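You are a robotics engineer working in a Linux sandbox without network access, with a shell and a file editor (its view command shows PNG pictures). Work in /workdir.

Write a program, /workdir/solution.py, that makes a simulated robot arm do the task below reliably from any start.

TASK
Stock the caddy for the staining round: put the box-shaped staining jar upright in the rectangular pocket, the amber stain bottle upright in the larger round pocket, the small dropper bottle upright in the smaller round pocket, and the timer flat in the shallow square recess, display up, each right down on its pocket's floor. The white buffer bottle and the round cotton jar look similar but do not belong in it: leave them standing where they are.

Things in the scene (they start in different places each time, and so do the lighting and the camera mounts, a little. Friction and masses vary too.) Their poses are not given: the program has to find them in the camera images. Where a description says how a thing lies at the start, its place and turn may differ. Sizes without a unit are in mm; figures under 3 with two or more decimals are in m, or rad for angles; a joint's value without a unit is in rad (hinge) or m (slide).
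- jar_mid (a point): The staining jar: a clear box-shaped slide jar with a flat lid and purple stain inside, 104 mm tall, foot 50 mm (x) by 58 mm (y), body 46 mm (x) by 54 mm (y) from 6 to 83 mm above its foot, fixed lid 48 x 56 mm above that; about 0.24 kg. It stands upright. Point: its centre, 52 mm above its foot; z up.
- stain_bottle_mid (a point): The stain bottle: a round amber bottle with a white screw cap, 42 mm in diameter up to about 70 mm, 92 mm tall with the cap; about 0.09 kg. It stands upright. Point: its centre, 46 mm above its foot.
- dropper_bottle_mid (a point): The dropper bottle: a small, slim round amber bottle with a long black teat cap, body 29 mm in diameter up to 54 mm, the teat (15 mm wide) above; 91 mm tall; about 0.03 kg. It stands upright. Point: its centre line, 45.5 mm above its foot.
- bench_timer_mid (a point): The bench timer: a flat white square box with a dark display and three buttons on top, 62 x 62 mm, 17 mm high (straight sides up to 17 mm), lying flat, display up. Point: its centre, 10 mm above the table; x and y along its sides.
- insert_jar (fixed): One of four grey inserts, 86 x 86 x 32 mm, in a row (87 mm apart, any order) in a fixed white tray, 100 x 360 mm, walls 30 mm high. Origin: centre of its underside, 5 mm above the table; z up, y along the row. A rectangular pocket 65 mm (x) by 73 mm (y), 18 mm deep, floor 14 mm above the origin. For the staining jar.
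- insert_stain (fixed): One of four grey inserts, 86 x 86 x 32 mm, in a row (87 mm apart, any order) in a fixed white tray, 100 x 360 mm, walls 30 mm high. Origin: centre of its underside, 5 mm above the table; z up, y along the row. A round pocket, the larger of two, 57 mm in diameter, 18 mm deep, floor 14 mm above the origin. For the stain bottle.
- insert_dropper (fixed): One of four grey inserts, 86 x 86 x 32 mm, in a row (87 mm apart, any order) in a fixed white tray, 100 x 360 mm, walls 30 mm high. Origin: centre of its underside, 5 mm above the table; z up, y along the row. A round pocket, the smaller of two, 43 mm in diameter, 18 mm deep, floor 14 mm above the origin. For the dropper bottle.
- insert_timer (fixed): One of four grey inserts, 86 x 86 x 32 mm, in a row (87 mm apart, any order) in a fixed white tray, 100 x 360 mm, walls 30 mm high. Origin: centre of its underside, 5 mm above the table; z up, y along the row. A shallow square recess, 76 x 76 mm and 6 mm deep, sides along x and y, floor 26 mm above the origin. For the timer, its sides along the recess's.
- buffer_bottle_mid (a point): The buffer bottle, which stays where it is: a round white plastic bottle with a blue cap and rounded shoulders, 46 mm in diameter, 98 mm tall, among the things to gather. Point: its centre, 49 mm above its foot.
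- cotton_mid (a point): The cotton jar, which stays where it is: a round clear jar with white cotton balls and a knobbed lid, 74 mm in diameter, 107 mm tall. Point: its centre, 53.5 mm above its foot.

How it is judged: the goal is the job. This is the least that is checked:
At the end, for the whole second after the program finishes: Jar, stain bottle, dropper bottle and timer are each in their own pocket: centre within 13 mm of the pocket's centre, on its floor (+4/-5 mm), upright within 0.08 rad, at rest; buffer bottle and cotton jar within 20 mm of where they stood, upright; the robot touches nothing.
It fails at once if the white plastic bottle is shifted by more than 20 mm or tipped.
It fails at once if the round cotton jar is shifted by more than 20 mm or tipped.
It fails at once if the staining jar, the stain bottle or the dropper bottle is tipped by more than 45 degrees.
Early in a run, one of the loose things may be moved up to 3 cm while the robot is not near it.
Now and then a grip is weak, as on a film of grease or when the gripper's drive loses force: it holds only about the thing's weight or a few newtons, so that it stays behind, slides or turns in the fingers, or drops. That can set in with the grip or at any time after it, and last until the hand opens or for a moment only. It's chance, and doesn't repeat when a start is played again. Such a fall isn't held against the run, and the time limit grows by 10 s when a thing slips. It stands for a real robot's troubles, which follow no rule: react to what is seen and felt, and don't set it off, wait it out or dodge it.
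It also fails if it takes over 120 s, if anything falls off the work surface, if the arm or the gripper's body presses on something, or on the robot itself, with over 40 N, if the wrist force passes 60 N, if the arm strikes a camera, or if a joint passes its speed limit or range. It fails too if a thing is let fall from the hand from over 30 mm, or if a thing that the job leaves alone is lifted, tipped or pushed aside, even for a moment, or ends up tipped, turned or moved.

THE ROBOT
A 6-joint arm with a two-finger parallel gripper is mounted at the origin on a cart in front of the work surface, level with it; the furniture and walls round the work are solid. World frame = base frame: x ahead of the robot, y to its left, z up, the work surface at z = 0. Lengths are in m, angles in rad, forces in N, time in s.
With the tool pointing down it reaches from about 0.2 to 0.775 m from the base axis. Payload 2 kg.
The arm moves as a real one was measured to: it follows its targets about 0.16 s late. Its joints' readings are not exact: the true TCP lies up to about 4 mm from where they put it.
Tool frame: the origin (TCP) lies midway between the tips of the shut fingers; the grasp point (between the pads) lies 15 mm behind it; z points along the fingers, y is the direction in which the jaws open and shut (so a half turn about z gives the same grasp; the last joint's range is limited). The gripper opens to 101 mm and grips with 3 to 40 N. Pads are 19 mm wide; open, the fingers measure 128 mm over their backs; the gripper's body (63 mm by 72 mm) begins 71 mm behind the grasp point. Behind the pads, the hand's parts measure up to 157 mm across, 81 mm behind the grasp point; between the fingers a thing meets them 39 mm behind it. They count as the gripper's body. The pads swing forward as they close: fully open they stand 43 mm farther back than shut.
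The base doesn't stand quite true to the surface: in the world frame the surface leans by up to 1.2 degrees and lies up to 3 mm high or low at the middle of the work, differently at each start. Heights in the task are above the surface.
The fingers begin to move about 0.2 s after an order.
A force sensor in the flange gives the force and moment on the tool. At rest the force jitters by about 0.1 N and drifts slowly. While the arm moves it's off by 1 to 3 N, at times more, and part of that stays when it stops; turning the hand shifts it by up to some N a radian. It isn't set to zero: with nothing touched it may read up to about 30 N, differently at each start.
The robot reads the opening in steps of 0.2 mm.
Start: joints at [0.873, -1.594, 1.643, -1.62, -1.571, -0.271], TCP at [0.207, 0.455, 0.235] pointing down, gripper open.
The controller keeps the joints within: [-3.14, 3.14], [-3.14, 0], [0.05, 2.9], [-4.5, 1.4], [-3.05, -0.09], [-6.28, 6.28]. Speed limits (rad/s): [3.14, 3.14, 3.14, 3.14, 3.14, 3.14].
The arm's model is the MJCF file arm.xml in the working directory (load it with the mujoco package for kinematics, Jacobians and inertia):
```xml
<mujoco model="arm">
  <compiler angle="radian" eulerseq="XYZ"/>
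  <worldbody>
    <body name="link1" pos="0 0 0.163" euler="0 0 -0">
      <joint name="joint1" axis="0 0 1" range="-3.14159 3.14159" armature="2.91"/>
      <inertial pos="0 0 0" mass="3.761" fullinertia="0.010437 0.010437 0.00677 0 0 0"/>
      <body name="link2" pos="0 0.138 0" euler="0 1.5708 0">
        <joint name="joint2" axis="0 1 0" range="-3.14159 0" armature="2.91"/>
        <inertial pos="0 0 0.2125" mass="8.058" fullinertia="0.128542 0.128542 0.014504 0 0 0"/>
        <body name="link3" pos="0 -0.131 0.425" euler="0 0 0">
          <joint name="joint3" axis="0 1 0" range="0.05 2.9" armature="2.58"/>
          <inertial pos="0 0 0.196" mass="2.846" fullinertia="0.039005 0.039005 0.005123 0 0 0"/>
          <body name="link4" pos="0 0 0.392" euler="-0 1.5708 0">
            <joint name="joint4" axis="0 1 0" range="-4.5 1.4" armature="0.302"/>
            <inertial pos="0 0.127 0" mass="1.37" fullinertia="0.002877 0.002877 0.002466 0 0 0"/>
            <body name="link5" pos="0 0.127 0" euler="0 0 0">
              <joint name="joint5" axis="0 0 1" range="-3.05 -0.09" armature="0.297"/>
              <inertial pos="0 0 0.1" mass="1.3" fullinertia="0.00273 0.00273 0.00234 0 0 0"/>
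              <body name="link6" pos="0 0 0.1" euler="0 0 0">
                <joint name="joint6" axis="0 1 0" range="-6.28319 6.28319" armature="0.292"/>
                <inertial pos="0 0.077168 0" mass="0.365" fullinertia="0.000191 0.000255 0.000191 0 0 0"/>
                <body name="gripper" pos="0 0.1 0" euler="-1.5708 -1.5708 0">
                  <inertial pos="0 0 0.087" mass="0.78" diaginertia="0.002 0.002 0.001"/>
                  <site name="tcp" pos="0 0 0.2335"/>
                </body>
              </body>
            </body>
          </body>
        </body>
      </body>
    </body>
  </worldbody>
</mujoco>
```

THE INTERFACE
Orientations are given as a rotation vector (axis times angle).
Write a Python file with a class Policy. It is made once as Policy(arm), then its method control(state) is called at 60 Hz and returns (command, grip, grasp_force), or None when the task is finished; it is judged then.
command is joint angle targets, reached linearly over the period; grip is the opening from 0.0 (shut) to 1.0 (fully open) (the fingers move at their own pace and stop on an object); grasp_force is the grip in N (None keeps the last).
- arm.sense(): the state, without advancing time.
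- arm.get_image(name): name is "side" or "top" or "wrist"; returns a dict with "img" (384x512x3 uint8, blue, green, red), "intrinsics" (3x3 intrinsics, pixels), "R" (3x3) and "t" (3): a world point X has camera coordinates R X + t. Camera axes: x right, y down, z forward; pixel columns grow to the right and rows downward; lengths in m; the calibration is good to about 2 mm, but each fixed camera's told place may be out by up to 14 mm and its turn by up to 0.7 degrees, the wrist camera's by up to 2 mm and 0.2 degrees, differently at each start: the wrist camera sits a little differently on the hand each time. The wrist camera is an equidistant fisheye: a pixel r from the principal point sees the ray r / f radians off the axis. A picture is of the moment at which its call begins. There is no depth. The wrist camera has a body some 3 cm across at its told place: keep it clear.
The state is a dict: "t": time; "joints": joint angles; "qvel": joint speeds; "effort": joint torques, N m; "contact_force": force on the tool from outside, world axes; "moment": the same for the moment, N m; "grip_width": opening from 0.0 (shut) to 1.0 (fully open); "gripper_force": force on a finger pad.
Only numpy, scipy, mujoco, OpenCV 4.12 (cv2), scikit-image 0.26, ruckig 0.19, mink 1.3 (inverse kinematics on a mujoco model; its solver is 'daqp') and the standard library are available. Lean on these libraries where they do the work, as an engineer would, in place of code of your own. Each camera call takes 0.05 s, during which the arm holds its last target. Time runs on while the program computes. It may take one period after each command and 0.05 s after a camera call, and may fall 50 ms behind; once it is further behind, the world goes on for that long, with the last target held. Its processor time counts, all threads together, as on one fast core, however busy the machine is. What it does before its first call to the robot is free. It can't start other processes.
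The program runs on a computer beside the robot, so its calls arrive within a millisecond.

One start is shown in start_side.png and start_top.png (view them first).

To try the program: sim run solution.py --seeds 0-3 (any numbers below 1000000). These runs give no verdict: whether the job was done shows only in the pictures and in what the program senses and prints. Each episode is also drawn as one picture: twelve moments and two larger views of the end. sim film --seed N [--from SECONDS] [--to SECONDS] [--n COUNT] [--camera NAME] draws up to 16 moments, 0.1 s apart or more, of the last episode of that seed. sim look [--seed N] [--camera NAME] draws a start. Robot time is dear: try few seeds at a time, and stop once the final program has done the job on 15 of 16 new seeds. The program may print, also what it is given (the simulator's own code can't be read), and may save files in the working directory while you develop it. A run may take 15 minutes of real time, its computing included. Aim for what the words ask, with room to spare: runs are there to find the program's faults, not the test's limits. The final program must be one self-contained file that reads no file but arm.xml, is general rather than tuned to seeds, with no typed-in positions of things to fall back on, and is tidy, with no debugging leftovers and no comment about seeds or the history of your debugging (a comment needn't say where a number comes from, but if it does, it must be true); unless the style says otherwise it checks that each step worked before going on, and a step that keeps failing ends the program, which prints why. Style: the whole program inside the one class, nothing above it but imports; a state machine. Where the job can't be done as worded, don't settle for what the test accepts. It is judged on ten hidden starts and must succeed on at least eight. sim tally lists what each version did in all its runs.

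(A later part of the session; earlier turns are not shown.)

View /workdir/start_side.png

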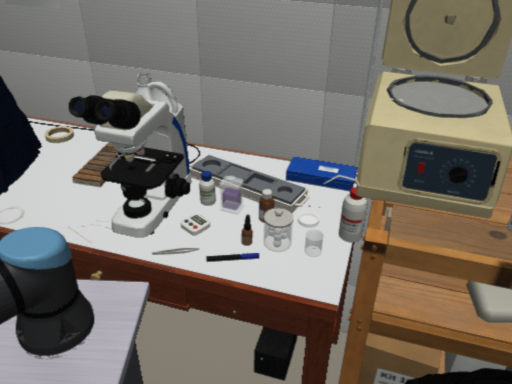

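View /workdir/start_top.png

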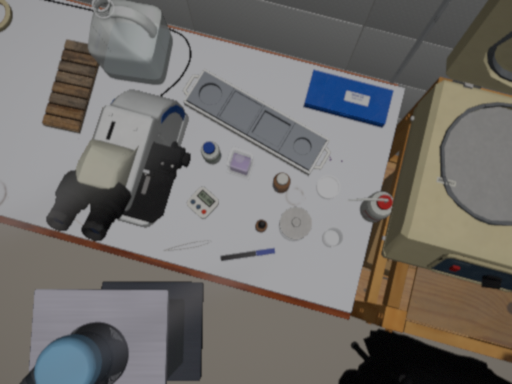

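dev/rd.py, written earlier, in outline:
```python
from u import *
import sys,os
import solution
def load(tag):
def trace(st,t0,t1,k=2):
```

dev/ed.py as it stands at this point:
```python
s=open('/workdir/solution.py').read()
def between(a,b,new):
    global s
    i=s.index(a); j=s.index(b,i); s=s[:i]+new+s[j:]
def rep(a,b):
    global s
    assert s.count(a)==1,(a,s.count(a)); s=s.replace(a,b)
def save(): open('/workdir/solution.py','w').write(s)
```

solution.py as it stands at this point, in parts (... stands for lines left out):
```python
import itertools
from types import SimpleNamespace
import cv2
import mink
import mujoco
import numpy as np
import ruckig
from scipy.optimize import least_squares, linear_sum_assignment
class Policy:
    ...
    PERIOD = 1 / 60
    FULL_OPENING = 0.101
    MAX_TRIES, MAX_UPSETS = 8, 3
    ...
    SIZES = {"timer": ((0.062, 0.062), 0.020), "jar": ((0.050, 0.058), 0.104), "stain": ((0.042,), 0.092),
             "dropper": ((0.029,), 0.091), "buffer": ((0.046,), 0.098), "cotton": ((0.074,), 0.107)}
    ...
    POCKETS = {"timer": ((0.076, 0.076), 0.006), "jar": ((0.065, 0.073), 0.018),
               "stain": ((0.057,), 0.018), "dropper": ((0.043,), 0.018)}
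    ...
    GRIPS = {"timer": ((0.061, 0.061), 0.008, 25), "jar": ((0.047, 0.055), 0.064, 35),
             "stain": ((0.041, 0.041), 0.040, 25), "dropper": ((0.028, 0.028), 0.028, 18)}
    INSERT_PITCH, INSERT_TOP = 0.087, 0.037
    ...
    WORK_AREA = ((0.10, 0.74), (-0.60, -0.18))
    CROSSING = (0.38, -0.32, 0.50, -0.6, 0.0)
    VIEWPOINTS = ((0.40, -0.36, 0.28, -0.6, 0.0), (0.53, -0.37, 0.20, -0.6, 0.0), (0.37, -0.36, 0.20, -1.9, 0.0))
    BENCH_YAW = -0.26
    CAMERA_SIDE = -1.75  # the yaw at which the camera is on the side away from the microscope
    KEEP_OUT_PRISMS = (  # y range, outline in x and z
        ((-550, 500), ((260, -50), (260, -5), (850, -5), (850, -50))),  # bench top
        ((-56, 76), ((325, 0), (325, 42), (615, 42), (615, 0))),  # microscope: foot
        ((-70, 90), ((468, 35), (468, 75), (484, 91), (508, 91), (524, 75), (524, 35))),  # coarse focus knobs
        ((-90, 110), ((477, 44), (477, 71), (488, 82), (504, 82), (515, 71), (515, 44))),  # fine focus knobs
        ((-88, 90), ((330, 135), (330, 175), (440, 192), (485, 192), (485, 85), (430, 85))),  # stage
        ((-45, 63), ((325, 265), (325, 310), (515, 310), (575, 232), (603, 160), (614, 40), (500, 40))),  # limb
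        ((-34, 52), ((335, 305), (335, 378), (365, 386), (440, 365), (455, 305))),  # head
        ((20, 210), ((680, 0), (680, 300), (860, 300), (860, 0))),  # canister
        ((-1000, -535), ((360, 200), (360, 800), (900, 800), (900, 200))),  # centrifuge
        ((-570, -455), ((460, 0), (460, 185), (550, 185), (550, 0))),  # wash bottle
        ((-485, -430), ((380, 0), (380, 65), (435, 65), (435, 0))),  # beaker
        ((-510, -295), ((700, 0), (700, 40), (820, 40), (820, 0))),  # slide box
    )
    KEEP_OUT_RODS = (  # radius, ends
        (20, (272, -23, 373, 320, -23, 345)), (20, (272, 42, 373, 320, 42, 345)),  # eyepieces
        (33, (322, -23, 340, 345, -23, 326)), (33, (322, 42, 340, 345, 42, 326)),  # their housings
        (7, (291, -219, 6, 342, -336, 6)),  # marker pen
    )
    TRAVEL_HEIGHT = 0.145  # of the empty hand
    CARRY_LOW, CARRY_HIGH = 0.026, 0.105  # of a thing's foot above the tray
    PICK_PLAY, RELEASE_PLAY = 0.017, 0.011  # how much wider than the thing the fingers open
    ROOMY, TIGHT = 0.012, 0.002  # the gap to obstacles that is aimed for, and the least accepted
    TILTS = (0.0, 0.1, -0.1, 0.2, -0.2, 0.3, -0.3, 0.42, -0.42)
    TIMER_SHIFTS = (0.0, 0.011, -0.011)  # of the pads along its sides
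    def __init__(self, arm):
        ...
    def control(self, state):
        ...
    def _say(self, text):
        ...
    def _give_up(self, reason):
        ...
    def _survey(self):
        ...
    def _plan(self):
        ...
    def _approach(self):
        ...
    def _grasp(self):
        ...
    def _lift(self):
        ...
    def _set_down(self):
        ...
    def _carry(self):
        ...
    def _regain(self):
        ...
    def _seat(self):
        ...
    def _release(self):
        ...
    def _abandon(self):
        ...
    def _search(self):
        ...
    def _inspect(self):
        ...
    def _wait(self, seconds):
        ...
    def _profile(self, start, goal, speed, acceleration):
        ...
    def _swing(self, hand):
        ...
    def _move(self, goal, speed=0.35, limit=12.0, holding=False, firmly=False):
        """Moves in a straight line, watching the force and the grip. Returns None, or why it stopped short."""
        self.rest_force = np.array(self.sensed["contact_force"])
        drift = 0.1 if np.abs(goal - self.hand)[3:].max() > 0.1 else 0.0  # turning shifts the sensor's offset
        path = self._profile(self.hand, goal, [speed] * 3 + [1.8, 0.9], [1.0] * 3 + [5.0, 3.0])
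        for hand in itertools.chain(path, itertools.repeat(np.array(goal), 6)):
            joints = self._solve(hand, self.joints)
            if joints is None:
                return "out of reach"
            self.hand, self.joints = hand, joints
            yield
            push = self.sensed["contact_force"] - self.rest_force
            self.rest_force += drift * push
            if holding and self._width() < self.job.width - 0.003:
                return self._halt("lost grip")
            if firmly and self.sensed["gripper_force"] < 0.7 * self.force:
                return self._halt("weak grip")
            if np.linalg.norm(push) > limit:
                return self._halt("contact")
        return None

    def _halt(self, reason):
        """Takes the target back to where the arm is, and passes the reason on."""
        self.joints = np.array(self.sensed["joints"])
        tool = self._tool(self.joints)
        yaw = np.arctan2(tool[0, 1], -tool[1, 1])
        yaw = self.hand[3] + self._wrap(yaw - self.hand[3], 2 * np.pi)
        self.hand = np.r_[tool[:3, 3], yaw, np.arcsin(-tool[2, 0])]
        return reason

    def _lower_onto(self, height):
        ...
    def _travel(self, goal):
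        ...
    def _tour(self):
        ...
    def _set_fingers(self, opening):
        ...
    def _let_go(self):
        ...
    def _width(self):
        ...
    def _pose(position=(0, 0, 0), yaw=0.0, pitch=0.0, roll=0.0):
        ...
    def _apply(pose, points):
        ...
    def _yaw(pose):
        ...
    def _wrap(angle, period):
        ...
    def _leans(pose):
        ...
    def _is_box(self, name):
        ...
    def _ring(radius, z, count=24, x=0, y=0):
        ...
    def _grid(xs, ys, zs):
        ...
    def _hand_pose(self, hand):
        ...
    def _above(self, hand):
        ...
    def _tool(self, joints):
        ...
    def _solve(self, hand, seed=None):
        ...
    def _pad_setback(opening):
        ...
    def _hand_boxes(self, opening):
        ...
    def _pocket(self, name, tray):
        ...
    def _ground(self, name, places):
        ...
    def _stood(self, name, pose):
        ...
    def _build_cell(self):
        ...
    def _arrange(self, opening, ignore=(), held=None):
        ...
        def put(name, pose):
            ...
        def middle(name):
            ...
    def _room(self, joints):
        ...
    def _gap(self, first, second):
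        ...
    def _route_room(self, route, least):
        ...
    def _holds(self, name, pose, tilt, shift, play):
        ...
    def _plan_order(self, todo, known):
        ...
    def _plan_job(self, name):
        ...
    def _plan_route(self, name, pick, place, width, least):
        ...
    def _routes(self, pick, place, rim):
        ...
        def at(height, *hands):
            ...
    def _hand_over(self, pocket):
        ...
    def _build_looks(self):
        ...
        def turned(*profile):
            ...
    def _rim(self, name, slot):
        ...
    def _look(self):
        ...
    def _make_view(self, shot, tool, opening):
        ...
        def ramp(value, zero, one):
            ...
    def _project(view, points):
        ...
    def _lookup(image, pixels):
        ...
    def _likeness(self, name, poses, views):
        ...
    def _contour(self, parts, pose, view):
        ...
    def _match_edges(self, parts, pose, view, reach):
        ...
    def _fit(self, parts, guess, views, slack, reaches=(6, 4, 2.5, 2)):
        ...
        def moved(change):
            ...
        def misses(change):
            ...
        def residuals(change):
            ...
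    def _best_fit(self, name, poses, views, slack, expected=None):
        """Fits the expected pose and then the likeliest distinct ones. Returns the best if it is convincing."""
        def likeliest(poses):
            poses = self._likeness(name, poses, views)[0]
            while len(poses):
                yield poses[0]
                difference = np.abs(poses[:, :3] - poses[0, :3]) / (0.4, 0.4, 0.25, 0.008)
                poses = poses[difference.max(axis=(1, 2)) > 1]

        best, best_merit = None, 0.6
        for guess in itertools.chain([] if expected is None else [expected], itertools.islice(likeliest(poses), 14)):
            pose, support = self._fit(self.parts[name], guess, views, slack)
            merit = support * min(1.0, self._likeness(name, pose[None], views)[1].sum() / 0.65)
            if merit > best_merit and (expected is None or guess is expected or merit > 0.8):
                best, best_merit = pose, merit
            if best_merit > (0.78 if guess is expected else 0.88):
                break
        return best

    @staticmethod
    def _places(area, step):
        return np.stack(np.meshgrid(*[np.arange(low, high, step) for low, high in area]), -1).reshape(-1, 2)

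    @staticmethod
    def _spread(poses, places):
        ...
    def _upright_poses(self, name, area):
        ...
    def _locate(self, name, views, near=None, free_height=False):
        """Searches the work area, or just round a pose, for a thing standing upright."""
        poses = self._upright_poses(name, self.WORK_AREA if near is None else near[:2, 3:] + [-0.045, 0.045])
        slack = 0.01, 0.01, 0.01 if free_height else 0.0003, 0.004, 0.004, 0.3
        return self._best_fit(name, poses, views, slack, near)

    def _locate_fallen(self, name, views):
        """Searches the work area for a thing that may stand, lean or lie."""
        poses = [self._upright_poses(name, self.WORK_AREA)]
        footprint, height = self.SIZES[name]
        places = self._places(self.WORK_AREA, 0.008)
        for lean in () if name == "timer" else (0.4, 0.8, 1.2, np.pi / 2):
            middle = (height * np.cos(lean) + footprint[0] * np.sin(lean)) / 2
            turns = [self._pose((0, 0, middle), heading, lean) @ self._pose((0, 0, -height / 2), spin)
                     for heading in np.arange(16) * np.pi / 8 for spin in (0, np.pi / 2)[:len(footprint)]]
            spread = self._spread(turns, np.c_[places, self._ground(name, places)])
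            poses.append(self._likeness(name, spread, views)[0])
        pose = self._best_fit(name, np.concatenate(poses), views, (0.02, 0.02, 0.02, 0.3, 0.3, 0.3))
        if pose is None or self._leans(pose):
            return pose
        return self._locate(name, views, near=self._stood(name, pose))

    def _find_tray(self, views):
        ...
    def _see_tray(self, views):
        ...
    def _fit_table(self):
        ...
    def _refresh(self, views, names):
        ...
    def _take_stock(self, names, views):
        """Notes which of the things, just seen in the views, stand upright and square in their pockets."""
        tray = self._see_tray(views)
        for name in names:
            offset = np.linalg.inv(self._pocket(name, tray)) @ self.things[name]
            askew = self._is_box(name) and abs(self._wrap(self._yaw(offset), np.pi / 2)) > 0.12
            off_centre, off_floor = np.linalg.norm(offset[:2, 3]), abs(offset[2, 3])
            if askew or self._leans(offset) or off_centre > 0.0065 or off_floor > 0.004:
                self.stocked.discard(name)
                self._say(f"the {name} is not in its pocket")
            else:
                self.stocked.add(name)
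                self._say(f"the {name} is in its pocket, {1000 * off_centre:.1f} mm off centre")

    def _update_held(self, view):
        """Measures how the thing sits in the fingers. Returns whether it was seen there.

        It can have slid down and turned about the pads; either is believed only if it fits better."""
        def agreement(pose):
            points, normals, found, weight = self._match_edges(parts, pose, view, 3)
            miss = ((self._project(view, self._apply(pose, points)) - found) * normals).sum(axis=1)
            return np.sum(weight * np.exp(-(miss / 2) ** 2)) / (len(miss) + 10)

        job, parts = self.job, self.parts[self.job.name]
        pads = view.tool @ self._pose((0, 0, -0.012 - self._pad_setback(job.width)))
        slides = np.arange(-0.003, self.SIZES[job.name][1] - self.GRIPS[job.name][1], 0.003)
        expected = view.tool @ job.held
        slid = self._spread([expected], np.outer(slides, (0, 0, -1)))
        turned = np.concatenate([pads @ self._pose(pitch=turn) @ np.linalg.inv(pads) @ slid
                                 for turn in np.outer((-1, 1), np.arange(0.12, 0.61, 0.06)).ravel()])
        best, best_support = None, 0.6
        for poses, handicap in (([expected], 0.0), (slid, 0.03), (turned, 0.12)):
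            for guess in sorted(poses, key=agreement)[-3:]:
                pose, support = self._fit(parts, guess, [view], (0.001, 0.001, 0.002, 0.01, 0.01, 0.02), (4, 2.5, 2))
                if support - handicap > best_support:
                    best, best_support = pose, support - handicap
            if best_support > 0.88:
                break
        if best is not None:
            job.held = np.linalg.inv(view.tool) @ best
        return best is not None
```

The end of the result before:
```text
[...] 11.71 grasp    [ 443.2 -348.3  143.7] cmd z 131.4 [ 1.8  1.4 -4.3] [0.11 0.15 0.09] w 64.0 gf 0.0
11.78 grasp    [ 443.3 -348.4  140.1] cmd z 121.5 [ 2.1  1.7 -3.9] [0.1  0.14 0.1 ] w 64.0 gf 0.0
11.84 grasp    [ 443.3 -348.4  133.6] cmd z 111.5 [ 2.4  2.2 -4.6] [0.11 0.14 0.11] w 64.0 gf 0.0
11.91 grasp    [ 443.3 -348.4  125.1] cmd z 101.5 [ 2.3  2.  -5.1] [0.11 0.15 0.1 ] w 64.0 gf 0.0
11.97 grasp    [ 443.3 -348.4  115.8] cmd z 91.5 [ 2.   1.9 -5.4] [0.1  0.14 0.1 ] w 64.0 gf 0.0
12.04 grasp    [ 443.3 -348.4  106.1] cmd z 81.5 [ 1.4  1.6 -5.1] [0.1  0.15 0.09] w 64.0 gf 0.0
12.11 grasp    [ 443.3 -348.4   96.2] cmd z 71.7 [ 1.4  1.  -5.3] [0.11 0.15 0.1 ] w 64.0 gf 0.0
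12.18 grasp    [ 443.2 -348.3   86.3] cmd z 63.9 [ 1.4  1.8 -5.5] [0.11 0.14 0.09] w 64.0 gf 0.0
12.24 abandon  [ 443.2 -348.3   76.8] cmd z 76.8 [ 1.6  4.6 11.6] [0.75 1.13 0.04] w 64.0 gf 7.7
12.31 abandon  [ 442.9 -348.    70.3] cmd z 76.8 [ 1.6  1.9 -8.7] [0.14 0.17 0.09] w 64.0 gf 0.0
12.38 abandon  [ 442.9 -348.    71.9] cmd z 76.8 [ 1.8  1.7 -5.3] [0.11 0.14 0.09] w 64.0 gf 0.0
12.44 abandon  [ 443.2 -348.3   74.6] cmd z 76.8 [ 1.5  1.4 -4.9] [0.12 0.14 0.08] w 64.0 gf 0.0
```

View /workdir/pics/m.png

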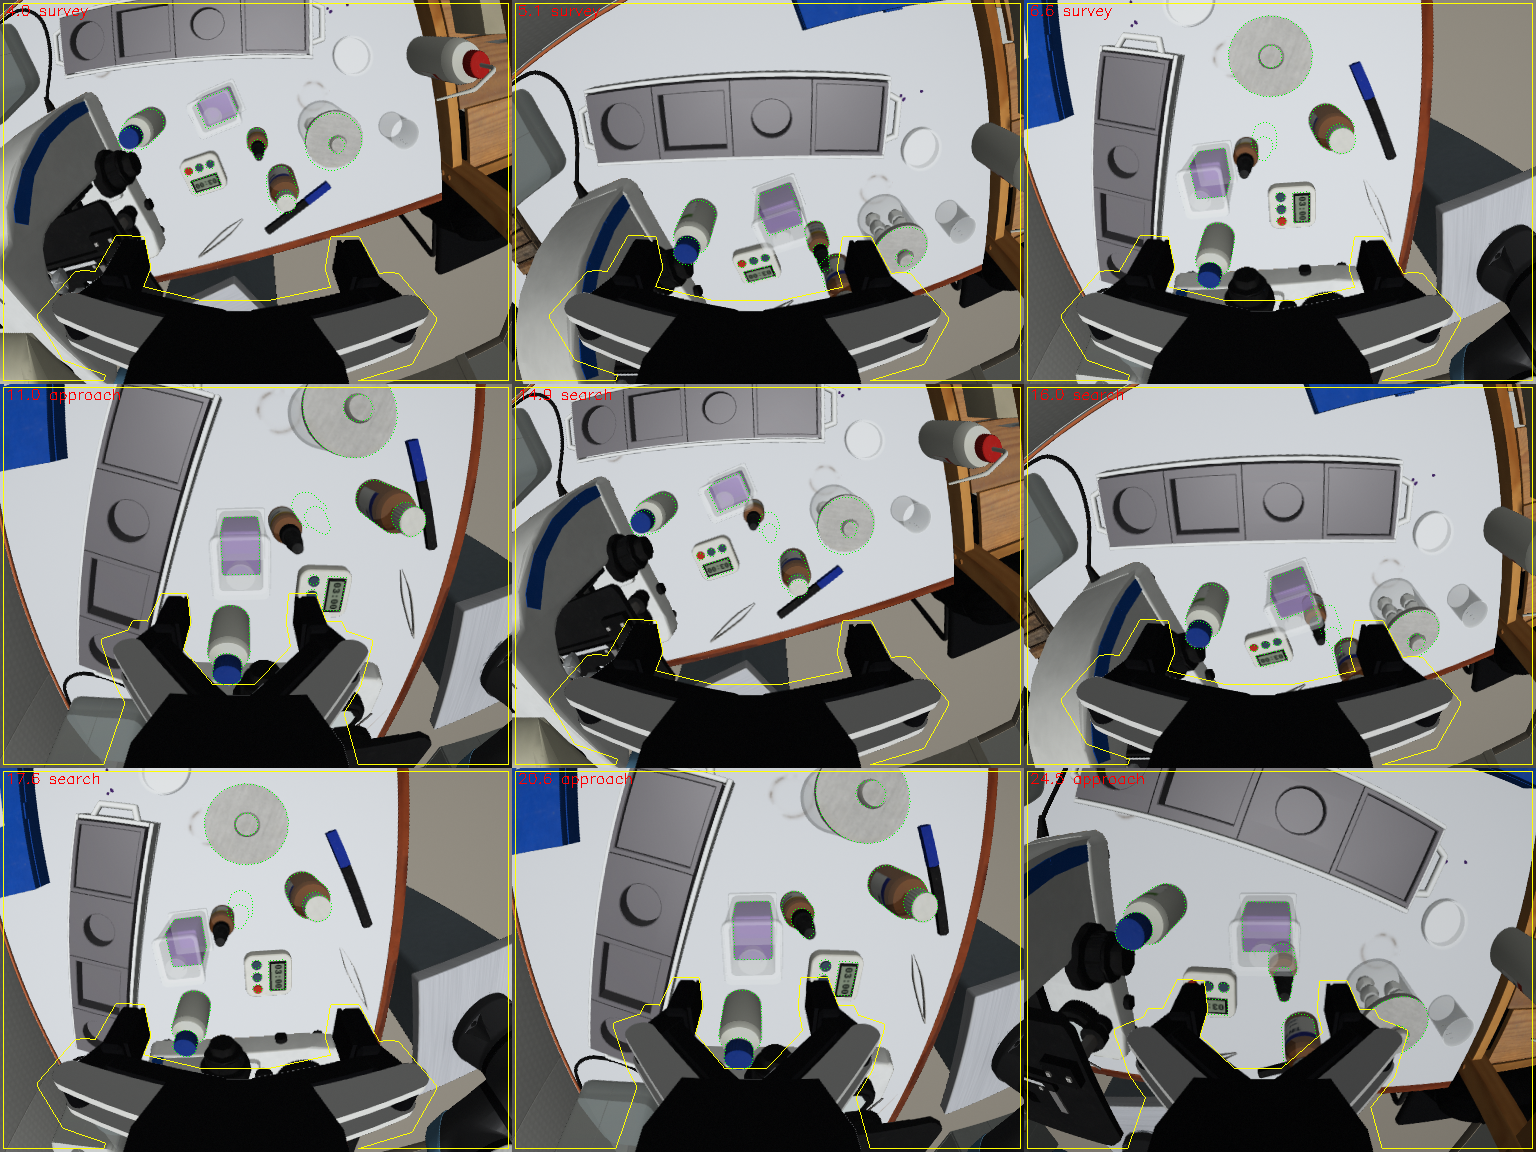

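```bash
cd /workdir/dev; export OMP_NUM_THREADS=1; cat > t17.py <<'E'
from rd import *
st,p=load('2224'); P=solution.Policy(None); P.tray,P.slots,P.table=p[-1][7:10]
ims=[]
for i,T in [(i,p[9][5]['dropper']) for i in (2,3,4,6,7,12)]+[(15,p[16][5]['dropper']),(16,p[16][3]@p[16][6]['held']),(17,p[17][3]@p[17][6]['held']),(18,p[19][5]['dropper']),(27,p[19][5]['dropper']),(28,p[19][5]['dropper'])]:
    v=P._make_view(*p[i][2:5])
    pose,sup=P._fit(P.parts['dropper'],T,[v],(.01,.01,.0003,.004,.004,.3))
    print(i,'sup %.2f'%sup,'like',P._likeness('dropper',pose[None],[v])[1].round(2),(pose[:3,3]*1000).round(1),[ '%.2f'%P._lookup(v.colours[c.removeprefix('not ')],P._project(v,P._apply(pose,pts))).mean() for c,pts in P.marks['dropper']])
    k=5; im=cv2.resize(p[i][2]['img'],None,fx=k,fy=k,interpolation=cv2.INTER_CUBIC)
    for ch,pts,at,nr in P._contour(P.parts['dropper'],pose,v):
        for a in at: cv2.circle(im,tuple(np.int32((a+.5)*k).tolist()),1,(0,255,0),-1)
    c=np.int32(P._project(v,P._apply(pose,np.array([[0,0,.055]])))[0]*k)
    im=cv2.copyMakeBorder(im,300,300,300,300,0); c+=300; ims.append(im[c[1]-200:c[1]+200,c[0]-190:c[0]+190])
cv2.imwrite('/workdir/pics/m.png',np.vstack([np.hstack(ims[i:i+4]) for i in (0,4,8)]))
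E
python t17.py
```

View /workdir/pics/m.png

```text
2 sup 0.81 like [0.87] [ 396.5 -354.2    1.8] ['1.00', '0.75', '0.12']
3 sup 0.80 like [0.84] [ 396.6 -353.9    1.8] ['1.00', '0.69', '0.12']
4 sup 0.94 like [0.84] [ 397.5 -356.9    1.8] ['1.00', '0.67', '0.12']
6 sup 0.86 like [0.87] [ 396.5 -354.     1.8] ['1.00', '0.75', '0.12']
7 sup 0.80 like [0.84] [ 396.6 -353.9    1.8] ['1.00', '0.67', '0.12']
12 sup 0.89 like [0.83] [ 397.4 -352.1    1.8] ['1.00', '0.75', '0.25']
15 sup 0.91 like [0.83] [ 396.3 -349.3    1.7] ['1.00', '0.75', '0.25']
16 sup 0.60 like [] [ 395.  -347.1   68. ] ['1.00', '0.75', '1.00']
17 sup 0.72 like [] [ 542.6 -400.6   68.1] ['1.00', '0.74', '0.71']
18 sup 0.78 like [0.83] [ 538.8 -401.6   24.4] ['1.00', '0.75', '0.25']
27 sup 0.94 like [0.8] [ 538.  -405.3   24.4] ['1.00', '0.67', '0.24']
28 sup 0.80 like [0.83] [ 538.8 -401.6   24.4] ['1.00', '0.75', '0.25']
```

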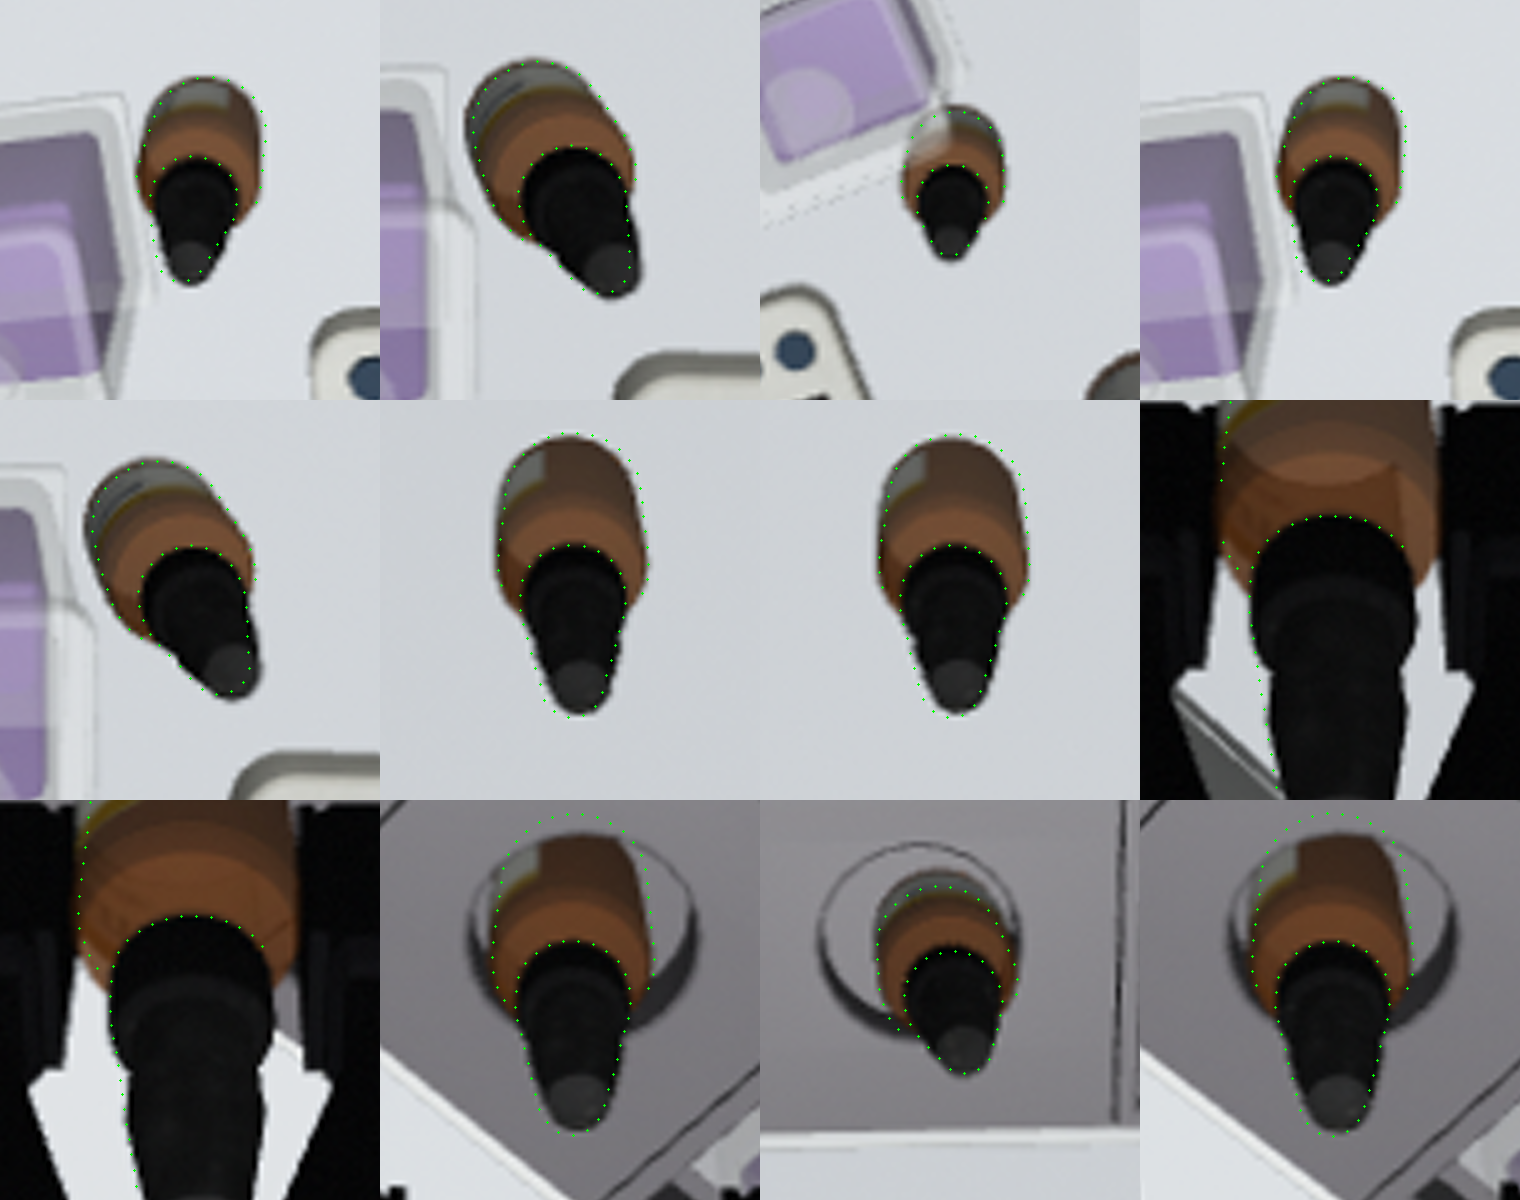

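```bash
cd /workdir/dev; export OMP_NUM_THREADS=1; cat > t18.py <<'E'
from rd import *
import glob,itertools,collections
P=solution.Policy(None); TS=float(sys.argv[1]); R=collections.defaultdict(list)
def merit(n,g,V):
    pose,s=P._fit(P.parts[n],g,V,(.01,.01,.0003,TS,TS,.3)); return s*min(1,P._likeness(n,pose[None],V)[1].sum()/.65),pose
for f in sorted(glob.glob('/workdir/data/r_*')):
    tag=f[-8:-4]; st,p=load(tag)
    for i,x in enumerate(p[:-1]):
        if x[1]!='approach' or p[i+1][1]!='lift': continue
        P.tray,P.slots,P.table=x[7:10]; V=[P._make_view(*x[2:5])]
        for n,T in p[i+1][5].items():
            if T[2,3]>.012 or P._leans(T): continue
            T=P._stood(n,T); m,pose=merit(n,T,V)
            poses=P._likeness(n,P._upright_poses(n,T[:2,3:]+[-.045,.045]),V)[0]; alt=0; k=0; true=0
            while len(poses) and k<14:
                a,q=merit(n,poses[0],V); k+=1
                if np.linalg.norm((q-T)[:2,3])>.006 or (P._is_box(n) and abs(P._wrap(P._yaw(q)-P._yaw(T),np.pi))>.15): alt=max(alt,a)
                else: true=max(true,a)
                poses=poses[(np.abs(poses[:,:3]-poses[0,:3])/(.4,.4,.25,.008)).max(axis=(1,2))>1]
            vis=P._lookup(V[0].seen,P._project(V[0],P._apply(T,np.vstack([q for c,q in P.marks[n]])))).mean()
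            R[n].append((m,true,alt,vis,np.linalg.norm(T[:2,3]-x[3][:2,3]),tag,i))
for n,r in R.items():
    a=np.array([x[:5] for x in r]); ok=a[:,3]>.9
    print(n,len(a),'visible',ok.sum(),'merit pct',np.percentile(a[ok,0],[0,5,10,25,50]).round(2),'searched',np.percentile(a[ok,1],[0,5,10,25,50]).round(2),'alt',np.percentile(a[:,2],[50,90,95,100]).round(2))
    for x in r:
        if (x[2]>.55 and x[2]>x[0]-.05) or (x[3]>.9 and x[1]<.7): print('    exp %.2f found %.2f alt %.2f vis %.2f dist %.2f %s %d'%x)
E
python t18.py 0.004; python t18.py 0.015
```

```text
timer 34 visible 30 merit pct [0.   0.98 1.   1.   1.  ] searched [0.   0.98 1.   1.   1.  ] alt [0.33 0.49 0.53 0.57]
    exp 0.00 found 0.00 alt 0.00 vis 1.00 dist 0.07 3358 8
jar 63 visible 52 merit pct [0.34 0.86 0.91 1.   1.  ] searched [0.   0.87 0.92 1.   1.  ] alt [0.61 0.8  0.8  0.86]
    exp 0.37 found 0.00 alt 0.80 vis 1.00 dist 0.10 0c8a 6
    exp 0.34 found 0.00 alt 0.80 vis 1.00 dist 0.10 93fe 3
    exp 0.00 found 0.00 alt 0.64 vis 0.67 dist 0.08 efa0 12
stain 58 visible 51 merit pct [0.87 0.9  0.91 0.98 0.99] searched [0.89 0.91 0.93 0.98 1.  ] alt [0.38 0.48 0.5  0.56]
dropper 57 visible 49 merit pct [0.74 0.76 0.78 0.91 0.96] searched [0.75 0.79 0.83 0.89 0.97] alt [0.29 0.45 0.51 0.6 ]
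buffer 85 visible 37 merit pct [0.8  0.9  0.92 0.97 0.99] searched [0.82 0.89 0.94 0.99 1.  ] alt [0.42 0.54 0.6  0.69]
    exp 0.00 found 0.00 alt 0.60 vis 0.32 dist 0.22 2224 19
cotton 85 visible 34 merit pct [0.81 0.84 0.86 0.87 0.93] searched [0.8  0.86 0.88 0.9  0.93] alt [0.28 0.43 0.47 0.79]
    exp 0.82 found 0.84 alt 0.79 vis 1.00 dist 0.26 7a59 10
timer 34 visible 30 merit pct [0.   0.98 1.   1.   1.  ] searched [0.   0.98 1.   1.   1.  ] alt [0.33 0.5  0.54 0.57]
    exp 0.00 found 0.00 alt 0.00 vis 1.00 dist 0.07 3358 8
jar 63 visible 52 merit pct [0.35 0.87 0.97 1.   1.  ] searched [0.   0.88 0.98 1.   1.  ] alt [0.61 0.78 0.8  0.86]
    exp 0.37 found 0.00 alt 0.78 vis 1.00 dist 0.10 0c8a 6
    exp 0.35 found 0.00 alt 0.70 vis 1.00 dist 0.10 93fe 3
    exp 0.00 found 0.00 alt 0.64 vis 0.67 dist 0.08 efa0 12
stain 58 visible 51 merit pct [0.9  0.93 0.95 0.99 0.99] searched [0.9  0.95 0.97 0.99 1.  ] alt [0.36 0.49 0.5  0.56]
dropper 57 visible 49 merit pct [0.79 0.81 0.82 0.95 0.97] searched [0.78 0.84 0.86 0.95 0.98] alt [0.3  0.46 0.51 0.61]
buffer 85 visible 37 merit pct [0.92 0.94 0.96 0.99 1.  ] searched [0.91 0.95 0.98 1.   1.  ] alt [0.42 0.54 0.6  0.67]
    exp 0.00 found 0.00 alt 0.65 vis 0.32 dist 0.22 2224 19
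cotton 85 visible 34 merit pct [0.81 0.84 0.86 0.89 0.93] searched [0.81 0.84 0.89 0.9  0.93] alt [0.29 0.45 0.46 0.79]
    exp 0.82 found 0.82 alt 0.79 vis 1.00 dist 0.26 7a59 10
```

```bash
cd /workdir/dev; export OMP_NUM_THREADS=1; cat > e6.py <<'E'
from ed import *
rep("""        best, best_merit = None, 0.6
        for guess in itertools.chain([] if expected is None else [expected], itertools.islice(likeliest(poses), 14)):
            pose, support = self._fit(self.parts[name], guess, views, slack)
            merit = support * min(1.0, self._likeness(name, pose[None], views)[1].sum() / 0.65)
            if merit > best_merit and (expected is None or guess is expected or merit > 0.8):
                best, best_merit = pose, merit
            if best_merit > (0.78 if guess is expected else 0.88):
                break
        return best
""","""        def rated(guess):
            pose, support = self._fit(self.parts[name], guess, views, slack)
            return pose, support * min(1.0, self._likeness(name, pose[None], views)[1].sum() / 0.65)

        best, to_beat = None, 0.6
        if expected is not None:
            pose, merit = rated(expected)
            best, to_beat = pose if merit > 0.6 else None, max(0.68, merit + 0.12)
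        for guess in itertools.islice(likeliest(poses), 14 if to_beat < 0.9 else 0):
            pose, merit = rated(guess)
            if merit > to_beat:
                best, to_beat = pose, merit
            if to_beat > 0.88:
                break
        return best
""")
rep('''"""Fits the expected pose and then the likeliest distinct ones. Returns the best if it is convincing."""''',
'''"""The best convincing fit among the likeliest poses; one other than the expected must be clearly better."""''')
rep("slack = 0.01, 0.01, 0.01 if free_height else 0.0003, 0.004, 0.004, 0.3","slack = 0.01, 0.01, 0.01 if free_height else 0.0003, 0.015, 0.015, 0.3")
rep("""        poses = [self._upright_poses(name, self.WORK_AREA)]
""","""        poses, upright = [self._upright_poses(name, self.WORK_AREA)], self._locate(name, views)
""")
rep("(0.02, 0.02, 0.02, 0.3, 0.3, 0.3))\n","(0.02, 0.02, 0.02, 0.3, 0.3, 0.3), upright)\n")
rep('''                return self._halt("lost grip")''','''                return self._halt("lost grip", 0.5)''')
rep('''self._halt("weak grip")''','''self._halt("weak grip", 0.5)''')
rep('''self._halt("contact")''','''self._halt("contact", 1.0)''')
rep('''    def _halt(self, reason):
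        """Takes the target back to where the arm is, and passes the reason on."""
        self.joints = np.array(self.sensed["joints"])
''','''    def _halt(self, reason, share):
        """Takes back a share of the target's lead: at a half the arm coasts to rest, at one it backs off."""
        self.joints = self.joints + share * (self.sensed["joints"] - self.joints)
''')
save()
E
python e6.py; python - <<'E'
from rd import *
P=solution.Policy(None); out=[]
for tag,i in (('0c8a',6),('93fe',3),('3358',8),('7a59',None),('2224',3),('efa0',12)):
    st,p=load(tag)
    if i is None: i=[k for k,x in enumerate(p) if 46<x[0]<47.1][0]
    x=list(p[i]); P.things=dict(x[5]); P.tray,P.slots,P.table=x[7:10]
    un=P._refresh([P._make_view(*x[2:5])],[n for n in P.things if P.things[n][2,3]<.012])
    print(tag,i,un,{n:(1000*(P.things[n]-x[5][n])[:2,3]).round().tolist() for n in P.things}); x[5]=P.things; out.append(x)
montage(out,lambda t,s:1,'m',1,3)
E
```

View /workdir/pics/m.png

```text
0c8a 6 [] {'timer': [0.0, -0.0], 'jar': [-10.0, 13.0], 'stain': [-0.0, -0.0], 'dropper': [-0.0, -0.0], 'buffer': [-0.0, 0.0], 'cotton': [0.0, 0.0]}
93fe 3 [] {'timer': [1.0, 1.0], 'jar': [-10.0, 14.0], 'stain': [0.0, 1.0], 'dropper': [1.0, 0.0], 'buffer': [0.0, 0.0], 'cotton': [2.0, -0.0]}
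3358 8 ['stain', 'timer'] {'timer': [0.0, 0.0], 'jar': [1.0, -1.0], 'stain': [0.0, 0.0], 'dropper': [0.0, 0.0], 'buffer': [0.0, -1.0], 'cotton': [1.0, -2.0]}
7a59 18 [] {'timer': [0.0, 0.0], 'jar': [0.0, 0.0], 'stain': [-0.0, -1.0], 'dropper': [0.0, 0.0], 'buffer': [1.0, -1.0], 'cotton': [-9.0, -0.0]}
2224 3 ['timer'] {'timer': [0.0, 0.0], 'jar': [-0.0, 0.0], 'stain': [-1.0, 1.0], 'dropper': [26.0, 10.0], 'buffer': [-0.0, 1.0], 'cotton': [0.0, 1.0]}
efa0 12 ['jar'] {'timer': [0.0, 0.0], 'jar': [0.0, 0.0], 'stain': [0.0, 0.0], 'dropper': [-1.0, -1.0], 'buffer': [-1.0, -0.0], 'cotton': [-1.0, 0.0]}
```

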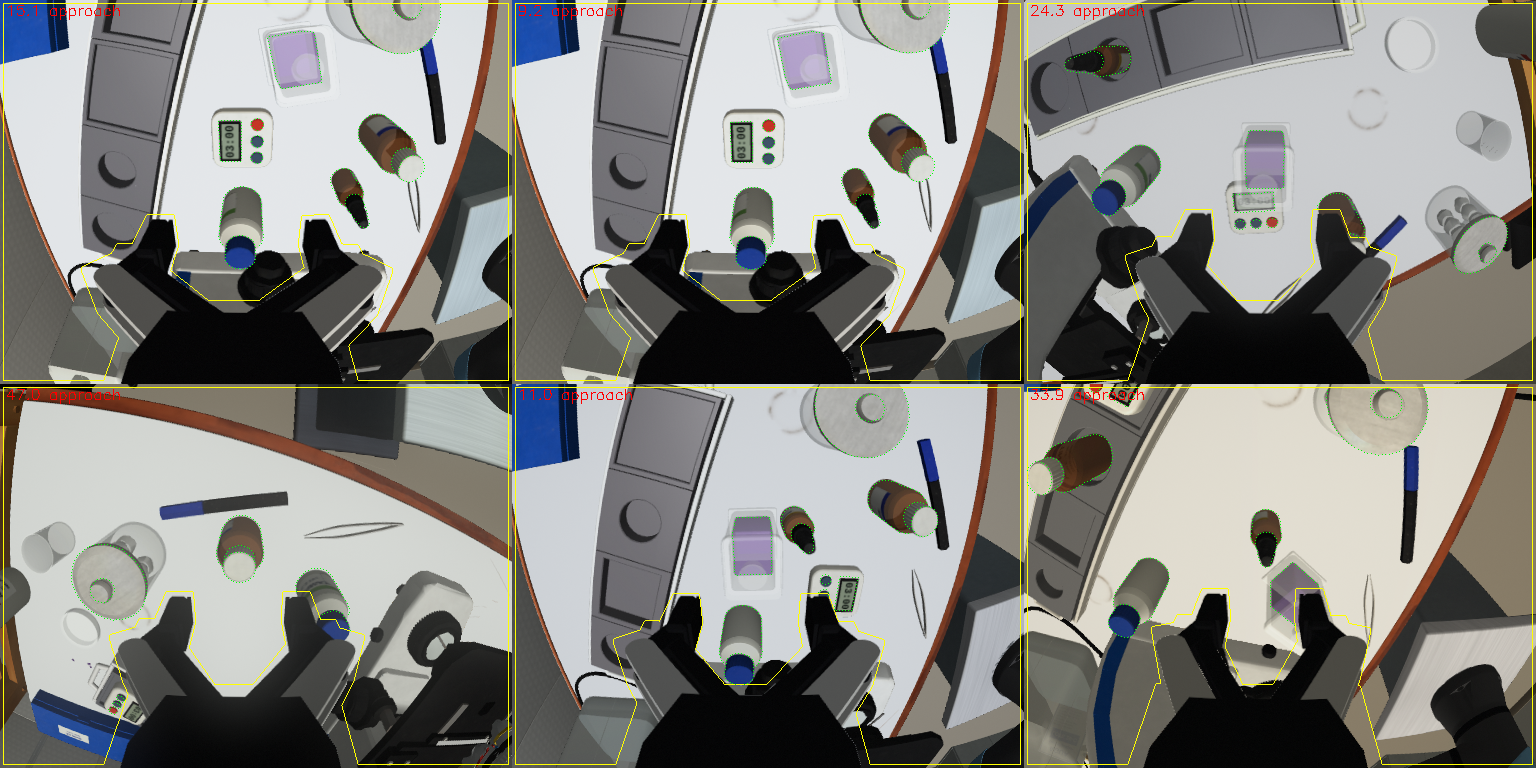

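```bash
cd /workdir/dev; export OMP_NUM_THREADS=1; python - <<'E'
from rd import *
import glob,time
P=solution.Policy(None)
for f in sorted(glob.glob('/workdir/data/r_*')):
    tag=f[-8:-4]; st,p=load(tag); o=[]
    for n in('cotton','buffer'):
        c=[x[5][n][:2,3] for x in p if n in x[5] and x[1]=='lift']
        f0=[x[5][n][:2,3] for x in p if n in x[5] and x[1]=='approach']
        if c: o.append(n+str([int(1000*np.linalg.norm(a-f0[0])+.5) for a in c]))
    print(tag,*o)
E
cat > t19.py <<'E'
from rd import *
import glob,time
P=solution.Policy(None)
for f in sorted(glob.glob('/workdir/data/r_*')):
    tag=f[-8:-4]; st,p=load(tag)
    ks=[i for i,x in enumerate(p) if x[1]=='search'][::3]
    for i in ks:
        P.tray,P.slots,P.table=p[i][7:10]; n=p[i][6]['name']; t=time.process_time()
        T=P._locate_fallen(n,[P._make_view(*x[2:5]) for x in p[i:i+3]])
        print(tag,'%.0f'%p[i][0],n,None if T is None else (T[:3,3].round(3),'lean %.2f'%np.arccos(min(1,T[2,2]))),'%.1fs'%(time.process_time()-t))
for f in sorted(glob.glob('/workdir/data/r_*'))[::2]:
    tag=f[-8:-4]; st,p=load(tag)
    if len(p)<5 or p[3][1]!='approach': continue
    P.tray,P.slots,P.table=p[3][7:10]; V=[P._make_view(*x[2:5]) for x in p[:3]]; o=[]
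    for n in P.POCKETS:
        T=P._locate_fallen(n,V); o.append(None if T is None else '%.0f/%.2f'%(1000*np.linalg.norm((T-p[3][5][n])[:3,3]),np.arccos(min(1,T[2,2]))))
    print(tag,o)
E
python t19.py
```

```text
0139 cotton[1, 1, 2] buffer[0, 0, 0]
0173 cotton[1, 1, 2] buffer[0, 0, 0]
0971 cotton[0, 4, 4, 4] buffer[0, 3, 3, 1]
0c8a cotton[2, 1, 2, 2] buffer[0, 0, 0, 0]
1154 cotton[0, 1, 1, 1] buffer[2, 3, 0, 0]
1364 cotton[2, 4, 3, 2] buffer[0, 0, 0, 0]
14d8 cotton[3, 3, 2, 2, 2] buffer[1, 1, 0, 0, 0]
1d2d cotton[3, 3, 2, 2] buffer[0, 0, 1, 0]
2224 cotton[2, 3, 1, 1, 1] buffer[2, 2, 2, 4, 4]
22d8 cotton[2, 3, 3, 3] buffer[3, 3, 0, 5]
2589 cotton[0, 0, 2, 2] buffer[2, 2, 2, 1]
2f62
3358 cotton[1, 2, 2, 2] buffer[0, 1, 1, 1]
376d cotton[1, 1, 1, 0] buffer[0, 1, 1, 2]
4c90 cotton[0, 0, 0, 0] buffer[1, 1, 0, 1]
6245 cotton[2, 2, 2, 2] buffer[0, 1, 1, 1]
64b2 cotton[2, 2, 2, 2] buffer[0, 1, 1, 0]
6558 cotton[1, 1, 1, 1] buffer[0, 1, 1, 0]
6c1b cotton[4, 2, 2, 1] buffer[0, 1, 1, 1]
7310 cotton[2, 2, 2, 2] buffer[0, 0, 2, 2]
7a59 cotton[1, 4, 6, 4] buffer[1, 1, 1, 0]
7c87 cotton[2, 1] buffer[0, 1]
7e8b cotton[0, 2, 3, 3] buffer[0, 1, 1, 1]
93fe cotton[1, 1, 0, 3] buffer[0, 0, 0, 0]
b21f cotton[0, 2] buffer[0, 1]
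b5af cotton[1, 0, 1, 0] buffer[1, 0, 0, 0]
b869 cotton[2, 2, 2, 2] buffer[1, 1, 1, 0]
c91e cotton[1, 1, 2, 2, 2] buffer[0, 2, 1, 1, 2]
d50b cotton[0, 0, 0, 1] buffer[1, 1, 1, 1]
dacc cotton[0, 1, 2, 2] buffer[2, 1, 0, 2]
ec18 cotton[0, 2, 1, 1] buffer[0, 0, 0, 1]
efa0 cotton[3, 3, 2, 0] buffer[1, 1, 0, 0]
f1c3
0173 47 jar (array([ 0.446, -0.292,  0.04 ]), 'lean 1.56') 0.7s
0c8a 54 dropper (array([ 0.587, -0.353,  0.05 ]), 'lean 1.62') 0.7s
14d8 31 stain (array([ 0.418, -0.359,  0.028]), 'lean 1.57') 1.1s
14d8 54 jar (array([ 0.428, -0.309,  0.006]), 'lean 0.00') 0.3s
2224 15 jar (array([ 0.443, -0.35 ,  0.002]), 'lean 0.00') 0.5s
64b2 48 stain (array([ 0.63 , -0.266,  0.024]), 'lean 0.01') 0.7s
64b2 59 jar (array([ 0.43 , -0.346,  0.004]), 'lean 0.00') 0.7s
93fe 28 jar (array([ 0.547, -0.564,  0.049]), 'lean 1.09') 0.6s
93fe 39 jar (array([ 0.494, -0.641,  0.017]), 'lean 0.82') 0.7s
93fe 48 jar (array([ 0.494, -0.641,  0.017]), 'lean 0.82') 0.7s
93fe 71 stain (array([ 0.465, -0.295,  0.014]), 'lean 1.05') 1.2s
efa0 41 dropper (array([ 0.532, -0.308,  0.021]), 'lean 1.62') 0.6s
efa0 59 jar (array([ 0.728, -0.384,  0.034]), 'lean 1.55') 0.6s
0139 ['0/0.00', '0/0.00', '0/0.01', '0/0.00']
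0971 ['0/0.00', '0/0.00', '0/0.00', '0/0.01']
1154 ['0/0.00', '0/0.00', '0/0.00', '0/0.00']
14d8 ['0/0.00', '0/0.00', '0/0.01', '0/0.01']
2224 ['0/0.00', '1/0.00', '0/0.00', '0/0.00']
3358 ['1/0.00', '0/0.00', '0/0.01', '0/0.00']
4c90 ['0/0.00', '0/0.00', '0/0.00', '1/0.00']
64b2 ['0/0.00', '0/0.00', '1/0.00', '0/0.01']
6c1b ['0/0.00', '0/0.00', '0/0.01', '0/0.01']
7e8b ['0/0.00', '0/0.00', '1/0.00', '0/0.01']
b21f ['0/0.00', '0/0.00', '2/0.00', '0/0.01']
b869 ['0/0.00', '0/0.00', '0/0.01', '0/0.01']
d50b ['0/0.00', '0/0.00', '0/0.00', '0/0.00']
ec18 ['0/0.00', '0/0.00', '0/0.00', '0/0.00']
```

```bash
cd /workdir/dev; export OMP_NUM_THREADS=1; cat > e7.py <<'E'
from ed import *
rep("14 if to_beat < 0.9 else 0","14 if to_beat < 0.98 else 0")
rep("""                best, to_beat = pose, merit
            if to_beat > 0.88:
                break
""","""                best, to_beat = pose, merit
                if merit > 0.88:
                    break
""")
save()
E
python e7.py; python t19.py | head -16; cat > t20.py <<'E'
# replay of every survey and approach look, also with the expected pose thrown off by 15-30 mm
from rd import *
import glob,collections,time
P=solution.Policy(None); g=np.random.default_rng(0); C=collections.Counter(); tt=[]
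for f in sorted(glob.glob('/workdir/data/r_*')):
    tag=f[-8:-4]; st,p=load(tag)
    k=[i for i,x in enumerate(p) if x[1]=='approach']
    if not k: continue
    V=[P._make_view(*x[2:5]) for x in p[k[0]-3:k[0]]]; P.table=np.zeros(3); P._find_tray(V)
    for n in P.SIZES:
        T=P._locate(n,V,free_height=True); ref=p[k[0]][5].get(n)
        if ref is not None and (T is None or np.linalg.norm((T-ref)[:2,3])>.002): print(tag,'survey',n,None if T is None else (T-ref)[:3,3])
    for i,x in enumerate(p[:-1]):
        if x[1]!='approach' or p[i+1][1]!='lift': continue
        P.tray,P.slots,P.table=x[7:10]; V=[P._make_view(*x[2:5])]
        for n,T in p[i+1][5].items():
            d=np.linalg.norm(T[:2,3]-x[3][:2,3])
            if T[2,3]>.012 or P._leans(T) or d>.12: continue
            for off in (0,1):
                E=T.copy(); a=g.uniform(0,6.28); E[:2,3]+=off*g.uniform(.01,.03)*np.array([np.cos(a),np.sin(a)])
                t=time.process_time(); Q=P._locate(n,V,near=P._stood(n,E)); tt.append(time.process_time()-t)
                r='unseen' if Q is None else 'ok' if np.linalg.norm((Q-T)[:2,3])<.005 and (not P._is_box(n) or abs(P._wrap(P._yaw(Q)-P._yaw(T),np.pi))<.1) else 'WRONG'
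                C[off,'job' if n==x[6]['name'] else 'nb',r]+=1
                if r=='WRONG': print(tag,i,n,off,n==x[6]['name'],(1000*(Q-T)[:2,3]).round(),round(P._wrap(P._yaw(Q)-P._yaw(T),np.pi),2))
print(sorted(C.items()),np.percentile(tt,[50,90,100]))
E
python t20.py
```

```text
0173 47 jar (array([ 0.446, -0.292,  0.04 ]), 'lean 1.56') 0.8s
0c8a 54 dropper (array([ 0.587, -0.353,  0.05 ]), 'lean 1.62') 0.7s
14d8 31 stain (array([ 0.418, -0.359,  0.028]), 'lean 1.57') 1.2s
14d8 54 jar (array([ 0.428, -0.309,  0.006]), 'lean 0.00') 0.3s
2224 15 jar (array([ 0.443, -0.35 ,  0.002]), 'lean 0.00') 0.7s
64b2 48 stain (array([ 0.63 , -0.266,  0.024]), 'lean 0.01') 0.7s
64b2 59 jar (array([ 0.395, -0.331,  0.028]), 'lean 1.56') 0.6s
93fe 28 jar (array([ 0.547, -0.564,  0.049]), 'lean 1.09') 0.6s
93fe 39 jar (array([ 0.494, -0.641,  0.017]), 'lean 0.82') 0.7s
93fe 48 jar (array([ 0.494, -0.641,  0.017]), 'lean 0.82') 0.7s
93fe 71 stain (array([ 0.465, -0.295,  0.014]), 'lean 1.05') 1.3s
efa0 41 dropper (array([ 0.532, -0.308,  0.021]), 'lean 1.62') 0.6s
efa0 59 jar (array([ 0.728, -0.384,  0.034]), 'lean 1.55') 0.6s
0139 ['0/0.00', '0/0.00', '0/0.01', '0/0.00']
0971 ['0/0.00', '0/0.00', '0/0.00', '0/0.01']
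1154 ['0/0.00', '0/0.00', '0/0.00', '0/0.00']
0c8a 6 jar 0 False [-10.  13.] 0.02
0c8a 6 jar 1 False [-10.  13.] -0.02
1d2d survey stain [ 0.0022 -0.     -0.0015]
93fe 3 jar 0 False [-10.  14.] 0.01
93fe 3 jar 1 False [-10.  13.] 0.01
[((0, 'job', 'ok'), 83), ((0, 'nb', 'WRONG'), 2), ((0, 'nb', 'ok'), 109), ((0, 'nb', 'unseen'), 12), ((1, 'job', 'ok'), 83), ((1, 'nb', 'WRONG'), 2), ((1, 'nb', 'ok'), 109), ((1, 'nb', 'unseen'), 12)] [0.0159 0.0451 0.1592]
```

```bash
cd /workdir/dev; export OMP_NUM_THREADS=1; cat > t21.py <<'E'
from rd import *
import glob,pickle
from types import SimpleNamespace as NS
P=solution.Policy(None); R={}
for f in sorted(glob.glob('/workdir/data/r_*')):
    tag=f[-8:-4]; st,p=load(tag)
    for i,x in enumerate(p):
        if x[1] in('lift','seat'):
            P.job=NS(**x[6]); o=P.job.held; r=P._update_held(P._make_view(*x[2:5])); R[tag,i,x[1],P.job.name]=(r,(1000*(P.job.held-o)[:3,3]).round(1))
pickle.dump(R,open(sys.argv[1],'wb'))
print('unseen',[k for k in R if not R[k][0]]); a=np.array([v[1] for v in R.values()]); print(len(a),np.percentile(abs(a),[50,90,97],axis=0))
if len(sys.argv)>2:
    O=pickle.load(open(sys.argv[2],'rb'))
    for k in R:
        if abs(R[k][1]-O[k][1]).max()>1.2: print(k,O[k],R[k])
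E
python t21.py /tmp/a.pkl; cat > e8.py <<'E'
from ed import *
rep("""        slid = self._spread([expected], np""","""        kept = self._spread([expected], np.outer((-0.002, 0, 0.002), view.tool[:3, 1]))  # the camera's mount is inexact
        slid = self._spread([expected], np""")
rep("(([expected], 0.0), (slid","((kept, 0.0), (slid")
rep("off_centre > 0.0065","off_centre > 0.008")
save()
E
python e8.py; python t21.py /tmp/b.pkl /tmp/a.pkl
```

```text
unseen [('0139', 7, 'seat', 'stain'), ('0139', 9, 'seat', 'stain'), ('0139', 11, 'seat', 'stain'), ('2224', 16, 'lift', 'dropper'), ('2224', 17, 'seat', 'dropper'), ('2224', 29, 'lift', 'dropper'), ('2224', 30, 'seat', 'dropper'), ('2589', 20, 'seat', 'dropper'), ('7310', 17, 'lift', 'dropper'), ('c91e', 25, 'seat', 'jar'), ('c91e', 27, 'seat', 'jar'), ('c91e', 29, 'seat', 'jar')]
235 [[0.1   0.1   0.3  ]
 [0.3   0.7   1.   ]
 [0.5   1.298 2.096]]
unseen [('0139', 7, 'seat', 'stain'), ('0139', 9, 'seat', 'stain'), ('0139', 11, 'seat', 'stain'), ('c91e', 25, 'seat', 'jar'), ('c91e', 27, 'seat', 'jar'), ('c91e', 29, 'seat', 'jar')]
235 [[0.1   0.4   0.3  ]
 [0.3   1.36  1.   ]
 [0.596 2.2   1.7  ]]
('0139', 15, 'lift', 'dropper') (True, array([ 0.3, -0.1, -2.1])) (True, array([-0.2, -1. , -0.7]))
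('0173', 9, 'lift', 'dropper') (True, array([ 0.3, -0.1, -2.1])) (True, array([-0.2, -1. , -0.7]))
('2224', 9, 'lift', 'jar') (True, array([ 0.5,  1.7, -2.2])) (True, array([ 0.2,  2.6, -1. ]))
('2224', 16, 'lift', 'dropper') (False, array([0., 0., 0.])) (True, array([-0.1,  2.2,  0.3]))
('2224', 17, 'seat', 'dropper') (False, array([0., 0., 0.])) (True, array([-0.1,  2.3,  0.4]))
('2224', 29, 'lift', 'dropper') (False, array([0., 0., 0.])) (True, array([-0.1,  2.4,  0.3]))
('2224', 30, 'seat', 'dropper') (False, array([0., 0., 0.])) (True, array([-0. ,  2.3,  0.3]))
('2589', 19, 'lift', 'dropper') (True, array([-0.3, -1.2,  2.5])) (True, array([ 0.2, -2.2,  0.8]))
('2589', 20, 'seat', 'dropper') (False, array([0., 0., 0.])) (True, array([ 0.2, -2.3,  0.9]))
('4c90', 16, 'seat', 'dropper') (True, array([-0.2, -0.2,  1.9])) (True, array([-0. , -0.9,  0.6]))
('7310', 17, 'lift', 'dropper') (False, array([0., 0., 0.])) (True, array([0.1, 1.3, 0.3]))
```

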